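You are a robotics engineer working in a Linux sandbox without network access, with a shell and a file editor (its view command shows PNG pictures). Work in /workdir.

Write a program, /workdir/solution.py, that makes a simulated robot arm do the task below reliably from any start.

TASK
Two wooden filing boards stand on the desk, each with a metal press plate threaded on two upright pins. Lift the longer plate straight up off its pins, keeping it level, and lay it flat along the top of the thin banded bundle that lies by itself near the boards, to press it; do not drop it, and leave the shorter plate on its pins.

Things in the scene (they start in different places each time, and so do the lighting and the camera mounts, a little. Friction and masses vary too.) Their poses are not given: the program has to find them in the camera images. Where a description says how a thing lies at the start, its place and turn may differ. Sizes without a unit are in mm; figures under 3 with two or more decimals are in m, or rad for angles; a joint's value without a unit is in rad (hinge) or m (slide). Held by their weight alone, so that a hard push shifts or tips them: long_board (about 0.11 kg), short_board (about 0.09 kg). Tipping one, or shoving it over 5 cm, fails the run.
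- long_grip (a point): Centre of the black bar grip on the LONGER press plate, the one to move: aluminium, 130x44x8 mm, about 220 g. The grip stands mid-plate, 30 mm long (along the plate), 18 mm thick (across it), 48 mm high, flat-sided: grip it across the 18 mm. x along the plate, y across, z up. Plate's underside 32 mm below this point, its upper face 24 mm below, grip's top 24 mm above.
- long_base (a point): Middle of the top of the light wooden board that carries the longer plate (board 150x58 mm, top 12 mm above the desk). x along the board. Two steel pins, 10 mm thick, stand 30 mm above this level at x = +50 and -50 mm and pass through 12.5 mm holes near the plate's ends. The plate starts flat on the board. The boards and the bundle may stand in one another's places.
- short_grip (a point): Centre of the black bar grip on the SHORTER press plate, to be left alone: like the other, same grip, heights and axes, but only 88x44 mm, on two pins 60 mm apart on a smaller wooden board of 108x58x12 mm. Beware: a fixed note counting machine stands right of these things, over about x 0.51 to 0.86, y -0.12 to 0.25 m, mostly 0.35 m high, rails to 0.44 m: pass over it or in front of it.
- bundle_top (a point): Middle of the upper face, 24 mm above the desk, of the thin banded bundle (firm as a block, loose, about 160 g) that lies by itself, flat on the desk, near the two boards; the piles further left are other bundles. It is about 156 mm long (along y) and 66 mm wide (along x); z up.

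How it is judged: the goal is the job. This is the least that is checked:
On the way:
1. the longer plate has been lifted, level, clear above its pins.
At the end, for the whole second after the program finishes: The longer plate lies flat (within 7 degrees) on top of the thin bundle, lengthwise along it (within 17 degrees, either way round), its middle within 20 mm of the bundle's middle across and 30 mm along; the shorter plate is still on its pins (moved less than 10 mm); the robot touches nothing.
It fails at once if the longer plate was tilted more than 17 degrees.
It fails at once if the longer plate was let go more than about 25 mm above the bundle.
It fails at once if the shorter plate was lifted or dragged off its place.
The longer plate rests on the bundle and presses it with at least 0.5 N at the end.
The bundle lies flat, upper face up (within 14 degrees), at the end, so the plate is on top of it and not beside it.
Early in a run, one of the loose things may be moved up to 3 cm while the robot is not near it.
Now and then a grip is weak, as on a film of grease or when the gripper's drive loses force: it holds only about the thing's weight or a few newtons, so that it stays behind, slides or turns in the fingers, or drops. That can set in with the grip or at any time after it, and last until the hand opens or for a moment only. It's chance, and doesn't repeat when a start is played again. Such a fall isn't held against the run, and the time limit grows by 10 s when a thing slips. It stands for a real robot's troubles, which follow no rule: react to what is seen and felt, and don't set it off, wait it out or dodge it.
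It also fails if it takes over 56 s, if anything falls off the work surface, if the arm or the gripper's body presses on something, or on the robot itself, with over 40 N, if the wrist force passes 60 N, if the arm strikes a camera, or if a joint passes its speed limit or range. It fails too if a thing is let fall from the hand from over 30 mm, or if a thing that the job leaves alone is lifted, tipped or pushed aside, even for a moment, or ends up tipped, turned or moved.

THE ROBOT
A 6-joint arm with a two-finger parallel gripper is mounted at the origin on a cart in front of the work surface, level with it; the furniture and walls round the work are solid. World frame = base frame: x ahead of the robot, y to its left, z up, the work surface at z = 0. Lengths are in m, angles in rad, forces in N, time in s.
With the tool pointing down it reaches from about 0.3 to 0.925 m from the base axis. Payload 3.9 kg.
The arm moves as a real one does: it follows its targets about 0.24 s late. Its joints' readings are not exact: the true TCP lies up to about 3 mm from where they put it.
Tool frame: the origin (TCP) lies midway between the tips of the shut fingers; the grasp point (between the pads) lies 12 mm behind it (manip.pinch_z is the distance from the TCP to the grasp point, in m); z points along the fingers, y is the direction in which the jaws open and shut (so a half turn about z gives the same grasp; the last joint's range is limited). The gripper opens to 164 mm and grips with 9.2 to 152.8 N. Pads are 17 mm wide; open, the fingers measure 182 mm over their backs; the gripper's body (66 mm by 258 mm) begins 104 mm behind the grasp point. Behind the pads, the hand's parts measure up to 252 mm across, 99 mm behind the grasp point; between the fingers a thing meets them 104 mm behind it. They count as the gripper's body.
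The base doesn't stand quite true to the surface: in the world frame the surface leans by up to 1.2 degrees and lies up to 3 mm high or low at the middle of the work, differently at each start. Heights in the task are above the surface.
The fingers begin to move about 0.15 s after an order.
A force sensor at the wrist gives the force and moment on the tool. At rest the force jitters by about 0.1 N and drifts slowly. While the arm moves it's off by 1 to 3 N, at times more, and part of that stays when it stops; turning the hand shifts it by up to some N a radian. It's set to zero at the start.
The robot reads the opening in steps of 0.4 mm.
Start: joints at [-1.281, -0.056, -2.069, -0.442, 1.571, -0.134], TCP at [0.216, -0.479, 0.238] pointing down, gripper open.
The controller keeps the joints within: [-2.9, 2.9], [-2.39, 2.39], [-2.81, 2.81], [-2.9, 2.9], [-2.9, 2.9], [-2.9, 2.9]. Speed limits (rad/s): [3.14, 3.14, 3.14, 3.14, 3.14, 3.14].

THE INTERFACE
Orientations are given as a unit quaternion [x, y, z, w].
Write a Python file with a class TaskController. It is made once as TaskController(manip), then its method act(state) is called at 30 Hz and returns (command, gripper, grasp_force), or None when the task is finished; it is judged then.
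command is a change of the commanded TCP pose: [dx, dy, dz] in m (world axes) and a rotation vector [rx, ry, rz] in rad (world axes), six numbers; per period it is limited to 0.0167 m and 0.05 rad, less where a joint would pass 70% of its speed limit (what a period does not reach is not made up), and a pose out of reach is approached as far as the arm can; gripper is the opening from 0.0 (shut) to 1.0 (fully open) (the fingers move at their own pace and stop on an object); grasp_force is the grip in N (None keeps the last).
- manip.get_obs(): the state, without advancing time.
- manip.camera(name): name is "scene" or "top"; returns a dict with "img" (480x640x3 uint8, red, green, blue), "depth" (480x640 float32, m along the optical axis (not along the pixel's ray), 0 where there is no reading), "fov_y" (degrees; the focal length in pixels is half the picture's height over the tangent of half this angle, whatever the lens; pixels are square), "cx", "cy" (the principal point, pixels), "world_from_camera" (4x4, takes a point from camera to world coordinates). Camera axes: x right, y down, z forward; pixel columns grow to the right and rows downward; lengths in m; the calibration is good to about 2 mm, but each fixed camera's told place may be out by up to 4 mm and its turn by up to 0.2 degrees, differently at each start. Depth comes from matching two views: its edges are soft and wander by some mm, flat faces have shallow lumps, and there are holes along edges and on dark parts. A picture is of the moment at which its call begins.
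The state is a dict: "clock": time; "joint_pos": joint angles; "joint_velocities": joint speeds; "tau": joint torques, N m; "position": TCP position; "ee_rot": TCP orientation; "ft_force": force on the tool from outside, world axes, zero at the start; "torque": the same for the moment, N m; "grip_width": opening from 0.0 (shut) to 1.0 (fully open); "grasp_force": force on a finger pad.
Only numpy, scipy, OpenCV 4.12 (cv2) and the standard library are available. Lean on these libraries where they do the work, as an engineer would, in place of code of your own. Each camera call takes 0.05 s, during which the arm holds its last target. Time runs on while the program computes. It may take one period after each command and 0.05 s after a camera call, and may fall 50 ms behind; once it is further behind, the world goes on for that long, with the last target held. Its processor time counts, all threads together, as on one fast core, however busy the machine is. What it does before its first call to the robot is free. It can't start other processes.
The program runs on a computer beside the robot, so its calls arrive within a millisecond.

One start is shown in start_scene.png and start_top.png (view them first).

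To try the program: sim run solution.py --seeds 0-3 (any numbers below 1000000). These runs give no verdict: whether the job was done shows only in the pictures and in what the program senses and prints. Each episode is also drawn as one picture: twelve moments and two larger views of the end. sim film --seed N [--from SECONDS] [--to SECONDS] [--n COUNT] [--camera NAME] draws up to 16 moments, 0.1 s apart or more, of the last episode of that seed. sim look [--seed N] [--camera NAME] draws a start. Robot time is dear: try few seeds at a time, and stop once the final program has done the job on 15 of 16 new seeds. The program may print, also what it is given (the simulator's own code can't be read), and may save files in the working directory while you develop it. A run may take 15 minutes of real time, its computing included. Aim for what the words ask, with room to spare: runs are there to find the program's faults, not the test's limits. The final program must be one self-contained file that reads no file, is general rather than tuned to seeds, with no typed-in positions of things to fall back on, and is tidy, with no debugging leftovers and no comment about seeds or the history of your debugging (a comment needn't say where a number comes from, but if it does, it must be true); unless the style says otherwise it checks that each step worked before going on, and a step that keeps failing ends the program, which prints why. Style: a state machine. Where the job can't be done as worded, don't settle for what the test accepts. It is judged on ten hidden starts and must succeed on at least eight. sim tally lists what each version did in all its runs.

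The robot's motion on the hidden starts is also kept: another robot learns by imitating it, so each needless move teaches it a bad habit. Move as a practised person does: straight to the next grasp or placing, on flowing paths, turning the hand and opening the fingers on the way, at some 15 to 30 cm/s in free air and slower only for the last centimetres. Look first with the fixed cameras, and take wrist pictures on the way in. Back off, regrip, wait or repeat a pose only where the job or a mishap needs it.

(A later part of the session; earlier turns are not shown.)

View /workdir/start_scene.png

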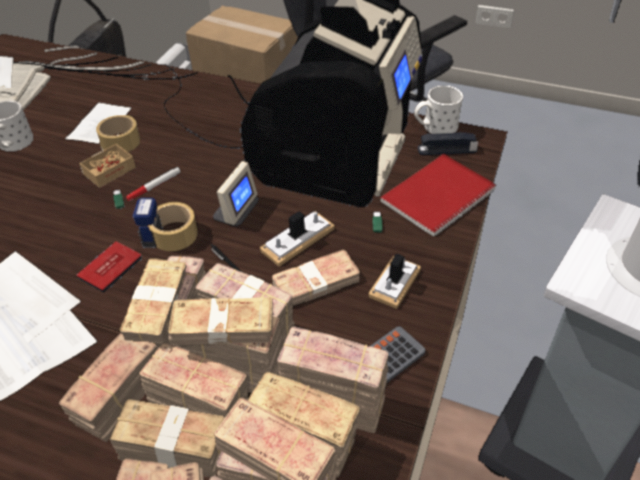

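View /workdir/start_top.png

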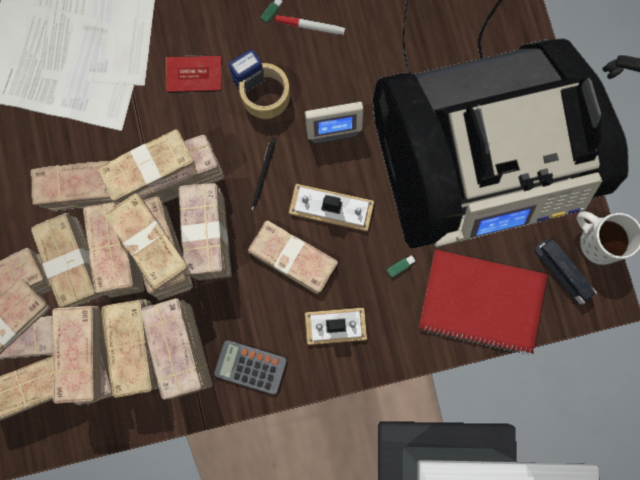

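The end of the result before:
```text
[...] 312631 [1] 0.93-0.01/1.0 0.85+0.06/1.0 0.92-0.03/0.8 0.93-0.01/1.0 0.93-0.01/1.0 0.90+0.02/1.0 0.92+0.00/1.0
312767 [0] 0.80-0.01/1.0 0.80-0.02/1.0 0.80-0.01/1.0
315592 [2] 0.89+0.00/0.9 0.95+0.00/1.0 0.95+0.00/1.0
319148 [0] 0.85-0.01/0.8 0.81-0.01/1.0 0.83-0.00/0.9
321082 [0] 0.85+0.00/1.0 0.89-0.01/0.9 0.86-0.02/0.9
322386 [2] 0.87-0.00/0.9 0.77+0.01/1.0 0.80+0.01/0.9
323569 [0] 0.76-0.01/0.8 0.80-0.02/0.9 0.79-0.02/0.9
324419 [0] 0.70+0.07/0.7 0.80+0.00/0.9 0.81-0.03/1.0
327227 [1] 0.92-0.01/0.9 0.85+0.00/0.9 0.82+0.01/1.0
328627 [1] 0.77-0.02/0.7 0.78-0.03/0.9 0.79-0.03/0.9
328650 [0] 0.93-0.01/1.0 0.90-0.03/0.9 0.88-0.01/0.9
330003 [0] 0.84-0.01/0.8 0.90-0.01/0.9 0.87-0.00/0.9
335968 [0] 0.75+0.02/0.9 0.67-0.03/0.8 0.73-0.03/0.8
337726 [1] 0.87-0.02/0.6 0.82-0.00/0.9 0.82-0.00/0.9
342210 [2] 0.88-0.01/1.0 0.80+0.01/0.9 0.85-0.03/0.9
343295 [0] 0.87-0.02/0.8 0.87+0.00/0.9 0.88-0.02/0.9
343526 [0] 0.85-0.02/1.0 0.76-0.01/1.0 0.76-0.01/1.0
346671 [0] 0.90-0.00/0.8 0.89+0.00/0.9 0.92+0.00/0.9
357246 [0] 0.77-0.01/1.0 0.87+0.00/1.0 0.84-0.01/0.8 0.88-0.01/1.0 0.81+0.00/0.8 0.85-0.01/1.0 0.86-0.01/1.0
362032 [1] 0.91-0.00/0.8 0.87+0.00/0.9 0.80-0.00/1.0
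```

```bash
cd /workdir; (sim run solution.py --seeds 3000-3007; sim run solution.py --seeds 3008-3015) | grep -v -e printed -e drawn | sed 's/(forces smoothed.*limit)//'; python3 - <<'E'
import cv2,glob,numpy as np
for k,r in enumerate((range(3000,3008),range(3008,3016))):
    ims=[]
    for s in r:
        im=cv2.imread(sorted(glob.glob('pics/film_*_%d.png'%s))[-1])[675:]
        a=im[110:370,170:430]; b=im[130:330,790:1050]
        t=cv2.resize(np.vstack([a,b]),None,fx=1.9,fy=1.9,interpolation=cv2.INTER_CUBIC); cv2.putText(t,str(s),(5,25),0,.8,(0,255,0),2); ims.append(t)
    cv2.imwrite('pics/end%d.png'%k,np.vstack([np.hstack(ims[:4]),np.hstack(ims[4:])]))
E
```

View /workdir/pics/end0.png

View /workdir/pics/end1.png

```text
seed 3000: ran (10.91 s, 0.19 s of it while the program computed)
  peaks : {'wrist_N': 22.13, 'joint_speed': 0.3}
    9.3 s: the plate lies on the bundle
seed 3001: ran (10.34 s, 0.23 s of it while the program computed)
  peaks : {'wrist_N': 11.38, 'joint_speed': 0.3}
    8.8 s: the plate lies on the bundle
seed 3002: ran (11.12 s, 0.23 s of it while the program computed)
  peaks : {'wrist_N': 14.64, 'joint_speed': 0.27}
    9.6 s: the plate lies on the bundle
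seed 3003: ran (10.65 s, 0.23 s of it while the program computed)
  peaks : {'wrist_N': 14.93, 'joint_speed': 0.31}
    9.1 s: the plate lies on the bundle
seed 3004: ran (10.95 s, 0.2 s of it while the program computed)
  peaks : {'wrist_N': 10.59, 'joint_speed': 0.3}
    9.4 s: the plate lies on the bundle
seed 3005: ran (11.08 s, 0.2 s of it while the program computed)
  peaks : {'wrist_N': 15.4, 'joint_speed': 0.32}
    9.5 s: the plate lies on the bundle
seed 3006: ran (13.24 s, 0.23 s of it while the program computed)
  peaks : {'wrist_N': 15.85, 'joint_speed': 0.38}
    6.1 s: the plate has slipped out
    11.7 s: the plate lies on the bundle
seed 3007: ran (11.77 s, 0.23 s of it while the program computed)
  peaks : {'wrist_N': 17.86, 'joint_speed': 0.27}
    10.2 s: the plate lies on the bundle
8 run
seed 3008: ran (10.72 s, 0.21 s of it while the program computed)
  peaks : {'wrist_N': 11.64, 'joint_speed': 0.3}
    9.1 s: the plate lies on the bundle
seed 3009: ran (10.88 s, 0.23 s of it while the program computed)
  peaks : {'wrist_N': 14.92, 'joint_speed': 0.38}
    9.3 s: the plate lies on the bundle
seed 3010: ran (10.97 s, 0.22 s of it while the program computed)
  peaks : {'wrist_N': 21.5, 'joint_speed': 0.37}
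    9.4 s: the plate lies on the bundle
seed 3011: ran (11.11 s, 0.23 s of it while the program computed)
  peaks : {'wrist_N': 16.67, 'joint_speed': 0.27}
    9.5 s: the plate lies on the bundle
seed 3012: ran (10.89 s, 0.21 s of it while the program computed)
  peaks : {'wrist_N': 14.09, 'joint_speed': 0.4}
    9.3 s: the plate lies on the bundle
seed 3013: ran (10.19 s, 0.24 s of it while the program computed)
  peaks : {'wrist_N': 8.16, 'joint_speed': 0.31}
    8.6 s: the plate lies on the bundle
seed 3014: ran (10.12 s, 0.17 s of it while the program computed)
  peaks : {'wrist_N': 10.69, 'joint_speed': 0.24}
    8.6 s: the plate lies on the bundle
seed 3015: ran (10.08 s, 0.17 s of it while the program computed)
  peaks : {'wrist_N': 12.88, 'joint_speed': 0.29}
    8.5 s: the plate lies on the bundle
8 run
```

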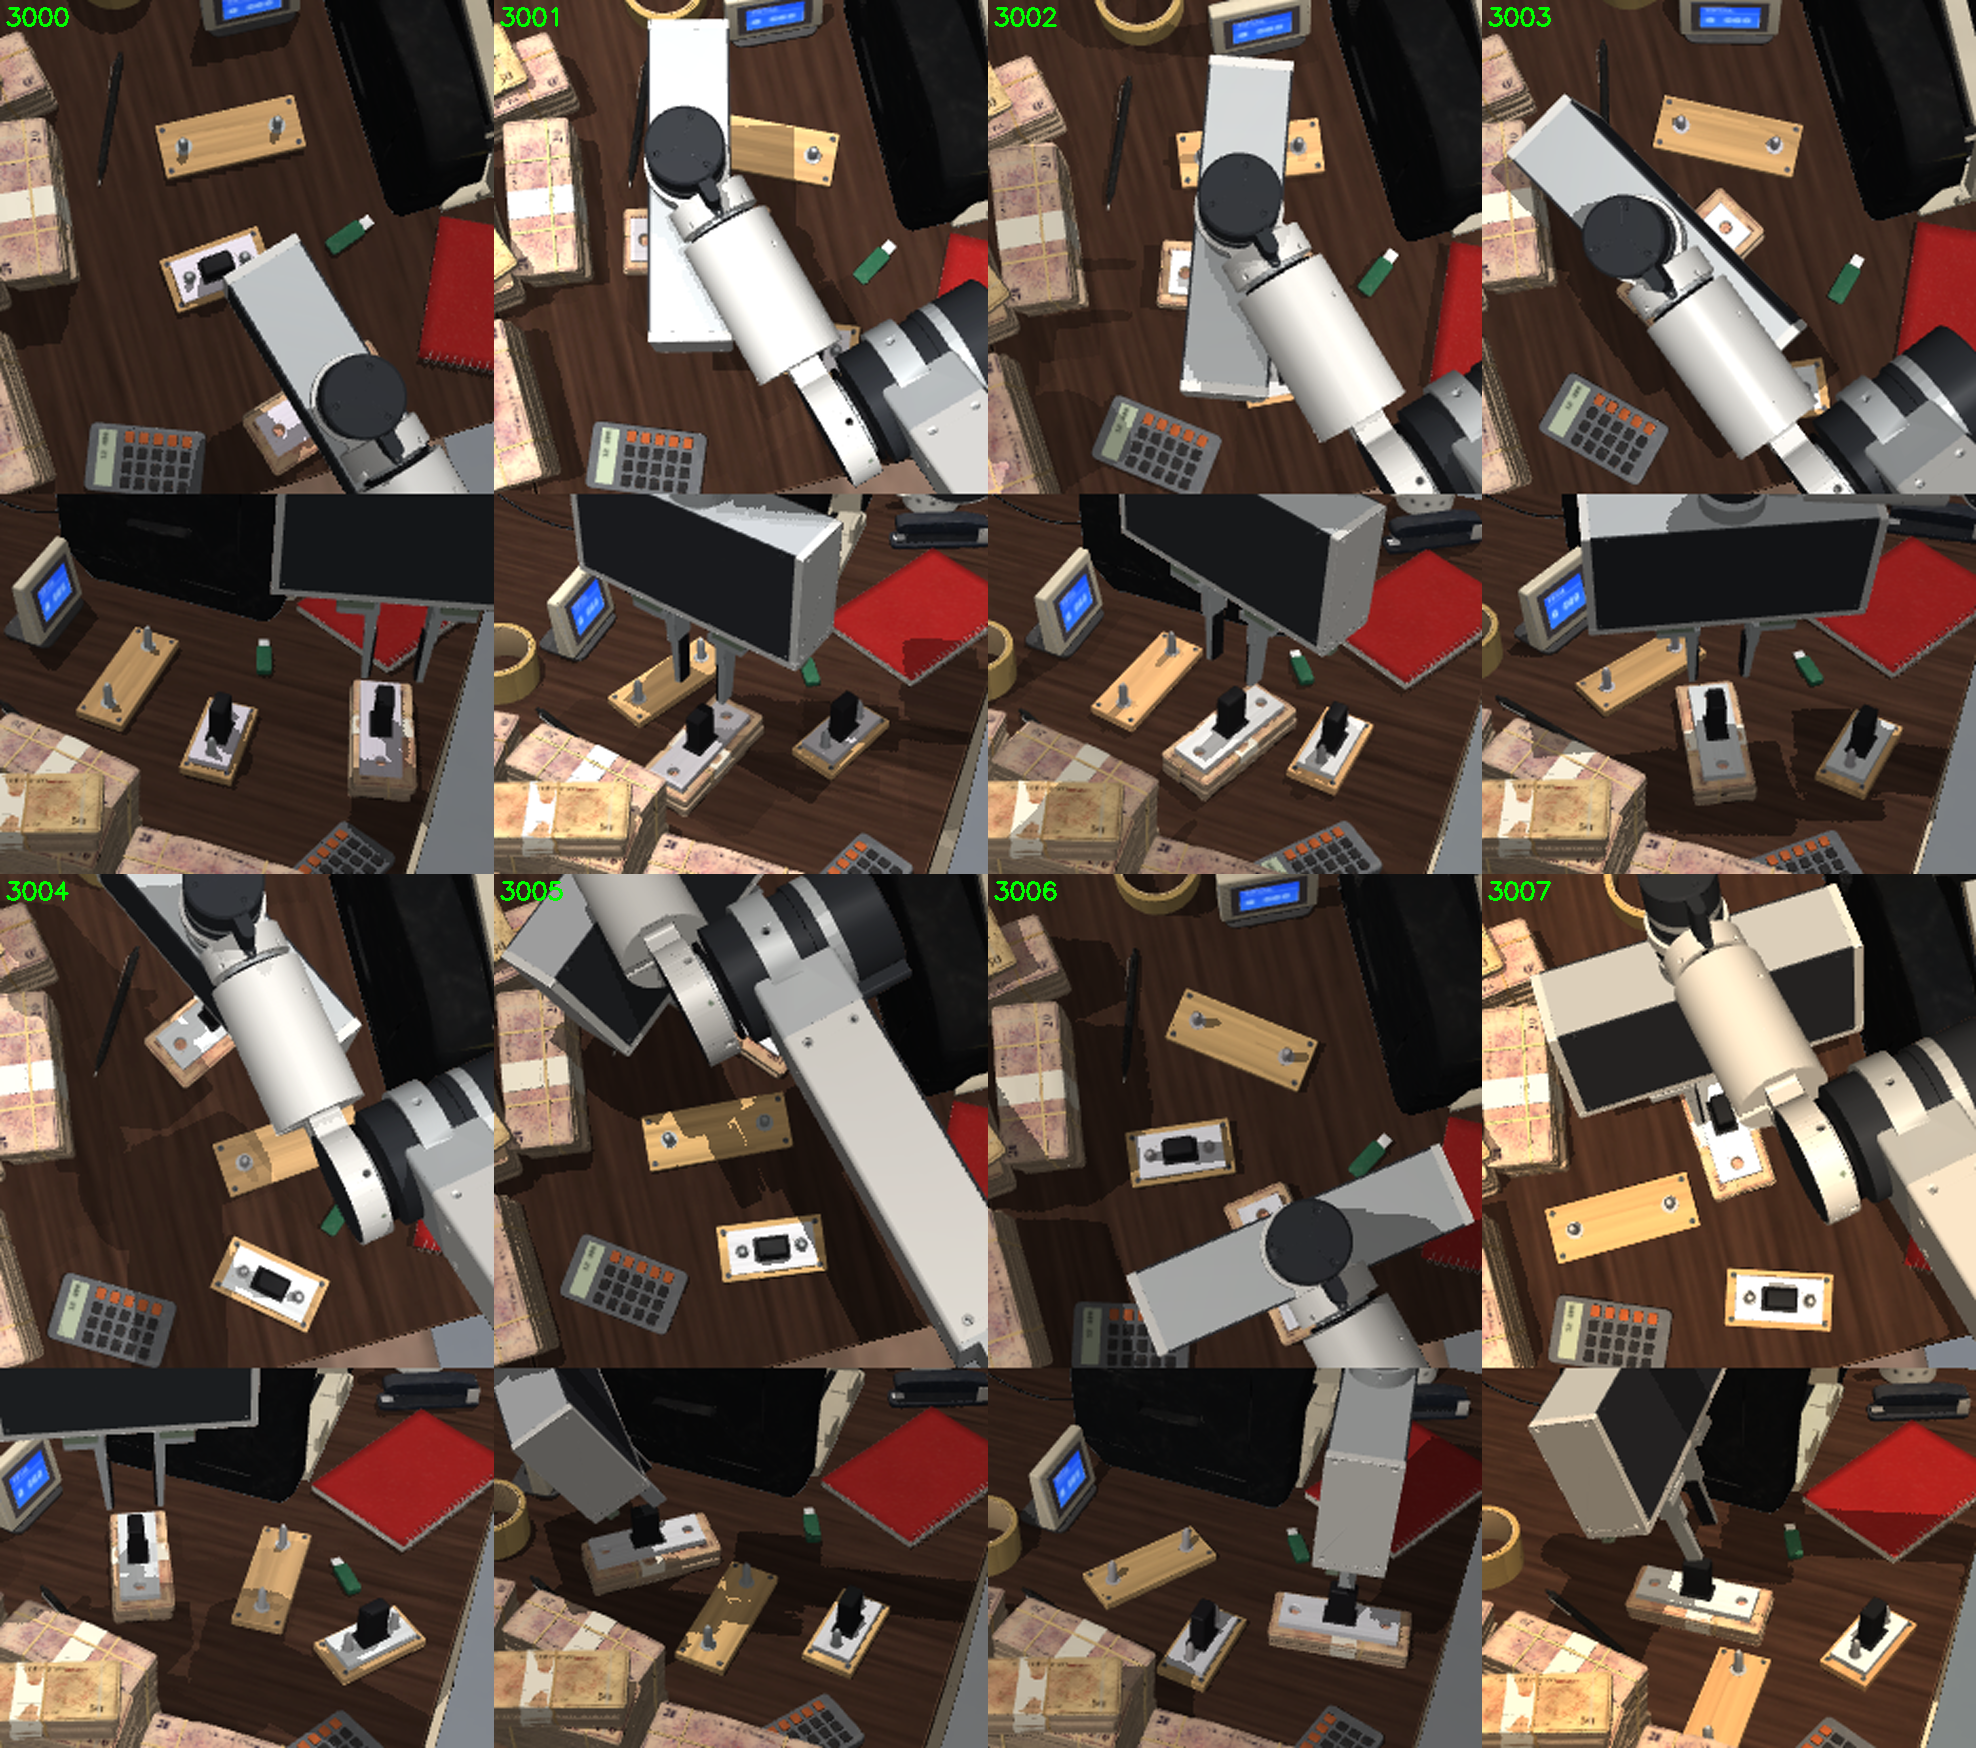

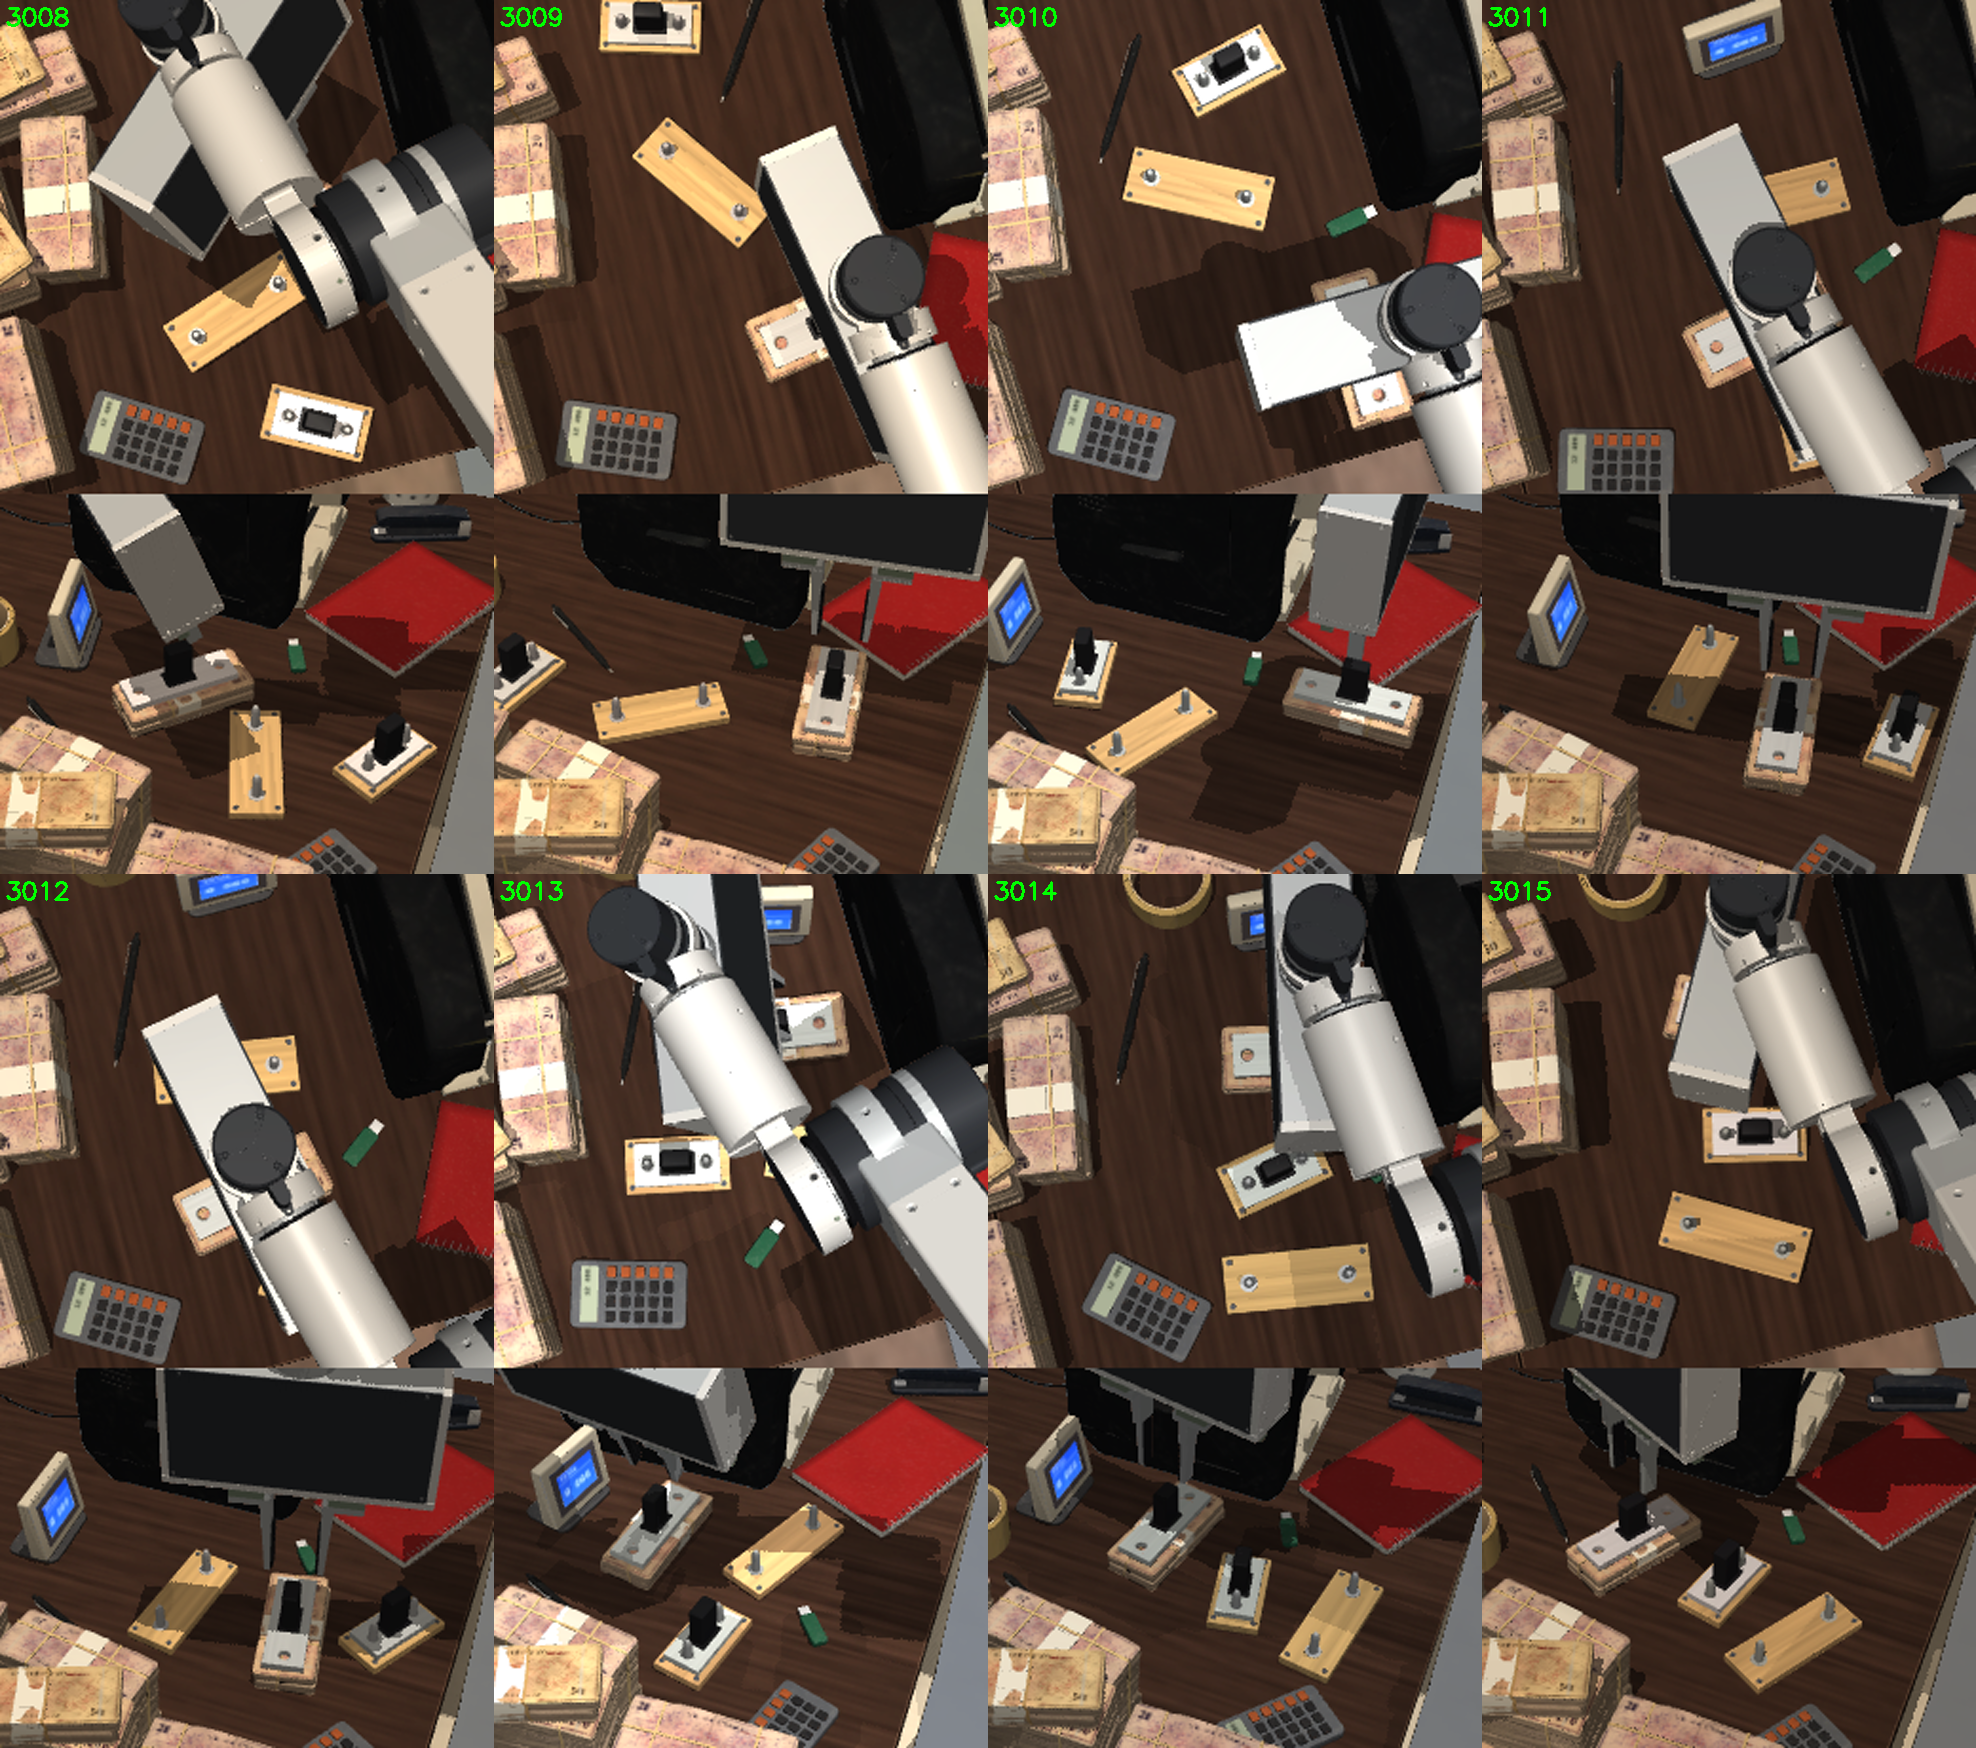

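```bash
cd /workdir; p=$(sim film --seed 3006 --from 5 --to 11.5 --n 16 | awk '{print $2}'); cp $p pics/slip.png; sim tally | tail -15; grep -n -i -E "seed|pickle|open\(|debug" solution.py; awk 'length>120' solution.py; wc -l solution.py; sed -n 1,62p solution.py
```

View /workdir/pics/slip.png

```text
versions 1-3: 17 runs
version 4, dev.py: 2 runs, on seeds 0-1; peak wrist force 14 N, highest fall 0 mm, largest shift of a thing to be left alone 3 mm
version 5, dev.py: 8 runs, on seeds 2-9; peak wrist force 26 N, highest fall 9 mm, largest shift of a thing to be left alone 2 mm
version 6, dev.py: 8 runs, on seeds 5,19-20,24-25,28,31,39; peak wrist force 24 N, highest fall 0 mm, largest shift of a thing to be left alone 7 mm
version 7, dev.py: 2 runs, on seeds 11,39; peak wrist force 17 N, highest fall 12 mm, largest shift of a thing to be left alone 4 mm
version 8, dev.py: 4 runs, on seeds 3-4,12,15; peak wrist force 18 N, highest fall 74 mm, largest shift of a thing to be left alone 30 mm
version 9, dev.py: 2 runs, on seeds 3,31; peak wrist force 8 N, highest fall 54 mm, largest shift of a thing to be left alone 9 mm
version 10, dev.py: 6 runs, on seeds 0,100-104; peak wrist force 16 N, highest fall 0 mm, largest shift of a thing to be left alone 3 mm
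version 11, dev.py: 1 runs, on seeds 3; peak wrist force 12 N, highest fall 0 mm, largest shift of a thing to be left alone 0 mm
version 12, dev.py: 1 runs, on seeds 3; peak wrist force 10 N, highest fall 11 mm, largest shift of a thing to be left alone 2 mm
version 13, solution.py: 16 runs, on seeds 2000-2015; peak wrist force 25 N, highest fall 0 mm, largest shift of a thing to be left alone 6 mm
version 14, dev.py: 3 runs, on seeds 2000-2001,2006; peak wrist force 18 N, highest fall 0 mm, largest shift of a thing to be left alone 2 mm
version 15, solution.py as it stands: 16 runs, on seeds 3000-3015; peak wrist force 22 N, highest fall 0 mm, largest shift of a thing to be left alone 6 mm
904 solution.py
"""Lift the longer press plate off its pins and lay it along the lone bundle.

The plates and the bundle are found by fitting their outlines in the two fixed
cameras. The grasp and the paths are chosen against a height map, because the
wide hand has little room between the counting machine and the piles.
TaskController, at the end of the file, is the state machine.

Poses are 4x4 matrices. The "hand" frame is the tool frame turned over, so that
its z points up along the hand; the jaws move along its y.
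"""
import itertools
from collections import namedtuple

import cv2
import numpy as np
from scipy.interpolate import BSpline
from scipy.spatial.transform import Rotation

cv2.setNumThreads(1)

# The things. A plate's frame is at the centre of its grip, the bundle's at the
# middle of its upper face; x runs along each. `top` is the height of the box's
# upper face in that frame, `rest` the frame's height above the desk at the start,
# `feature` the picture that shows its edges, `flare` its foot's size over its top's.
Shape = namedtuple("Shape", "size top rest feature flare", defaults=[1.0])
LONG = Shape((0.130, 0.044, 0.008), -0.024, 0.044, "metal")
SHORT = Shape((0.088, 0.044, 0.008), -0.024, 0.044, "metal")
BUNDLE = Shape((0.156, 0.066, 0.024), 0.0, 0.024, "light")
GRIP_LENGTH, GRIP_THICKNESS = 0.030, 0.018
GRIP = Shape((GRIP_LENGTH, GRIP_THICKNESS, 0.045), 0.021, 0.044, "dark", 1.18)      # its top is rounded
GRIP_ABOVE_UNDERSIDE = 0.032
MACHINE_FRONT, MACHINE_HEIGHT = 0.51, 0.44
WORK_MIDDLE = np.array([0.55, 0.35])

# The robot.
PERIOD = 1 / 30
FULL_OPENING = 0.164
WRIST_HEIGHT = 0.313      # TCP to the wrist's centre
WRIST_LINK = 0.2225       # wrist's centre back to the axis of joint 4
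ARM_OFFSET = 0.070        # wrist's centre to the left of the plane that joint 1 turns
SHOULDER_HEIGHT, UPPER_ARM, FOREARM = 0.2815, 0.4228, 0.3558
ELBOW_RANGE, LAST_JOINT_RANGE = 2.65, 2.75      # a little inside the controller's limits
JOINT_STEP = 0.06         # per period, a little under what the controller lets through
TURN_OVER = np.diag([1.0, -1.0, -1.0])

# How the job is done.
GRIP_FORCE = 20.0
GRASP_RISE = 0.006        # the pads take the grip this far above its centre
HIGH_GRASP_RISE = 0.012   # or this far, which keeps the fingertips above the pins
JAW_GAP = 0.013           # between each open pad and the grip
LIFT_STRAIGHT = 0.055     # the pins are 30 mm high
CARRY_HEIGHT = 0.130      # of the grip's centre; the plate then clears the other grip
GOOD_CLEARANCE, LEAST_CLEARANCE = 0.020, 0.004
CONTACT_FORCE, BUMP_FORCE = 4.0, 15.0
SPEED, CRAWL, ACCELERATION, TURN_RATE = 0.28, 0.016, 0.6, 1.1
OVERSHOOT = 0.006         # the way down ends this far below the bundle's top; touch stops it sooner
GOOD_FIT = 0.6
MAX_GRASPS = 4


class Failure(Exception):
    """A step cannot be made to work; the text says why."""
```

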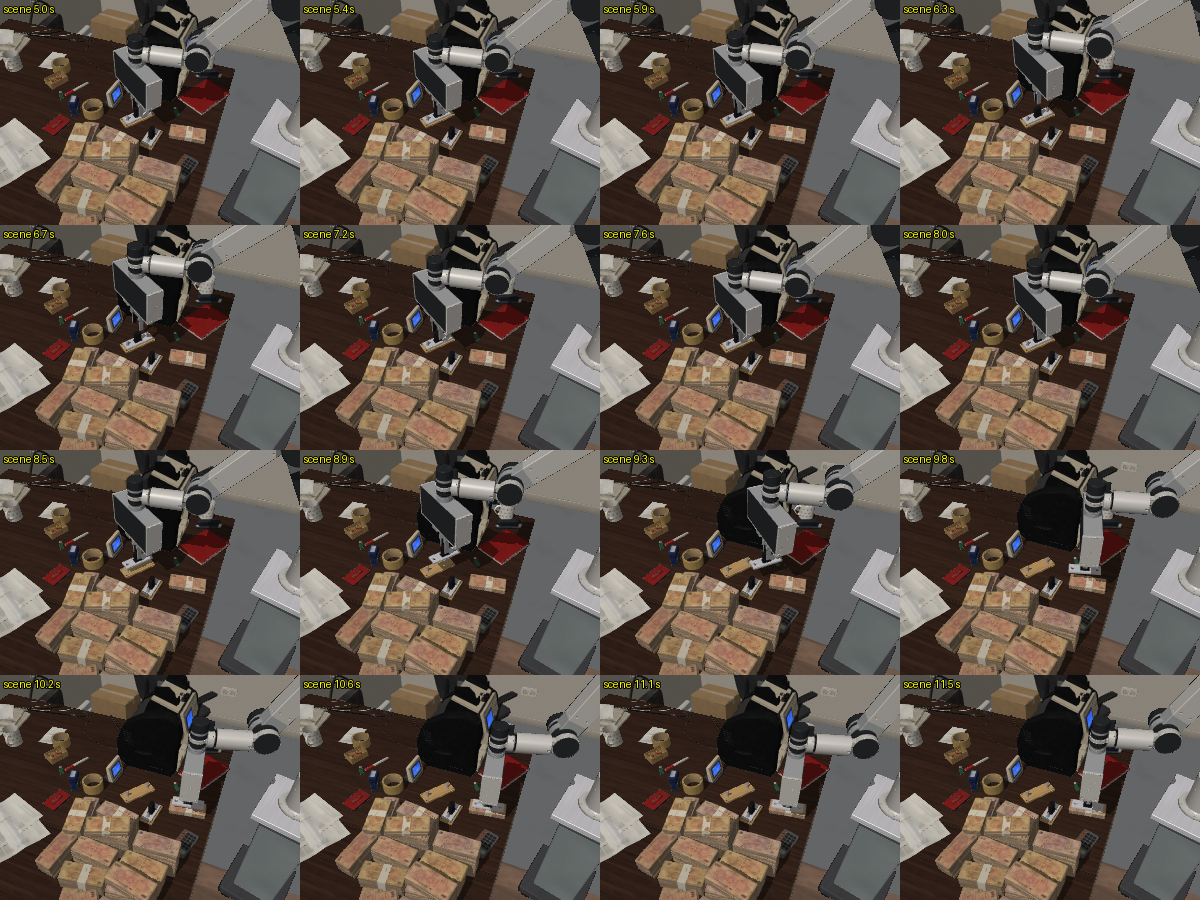

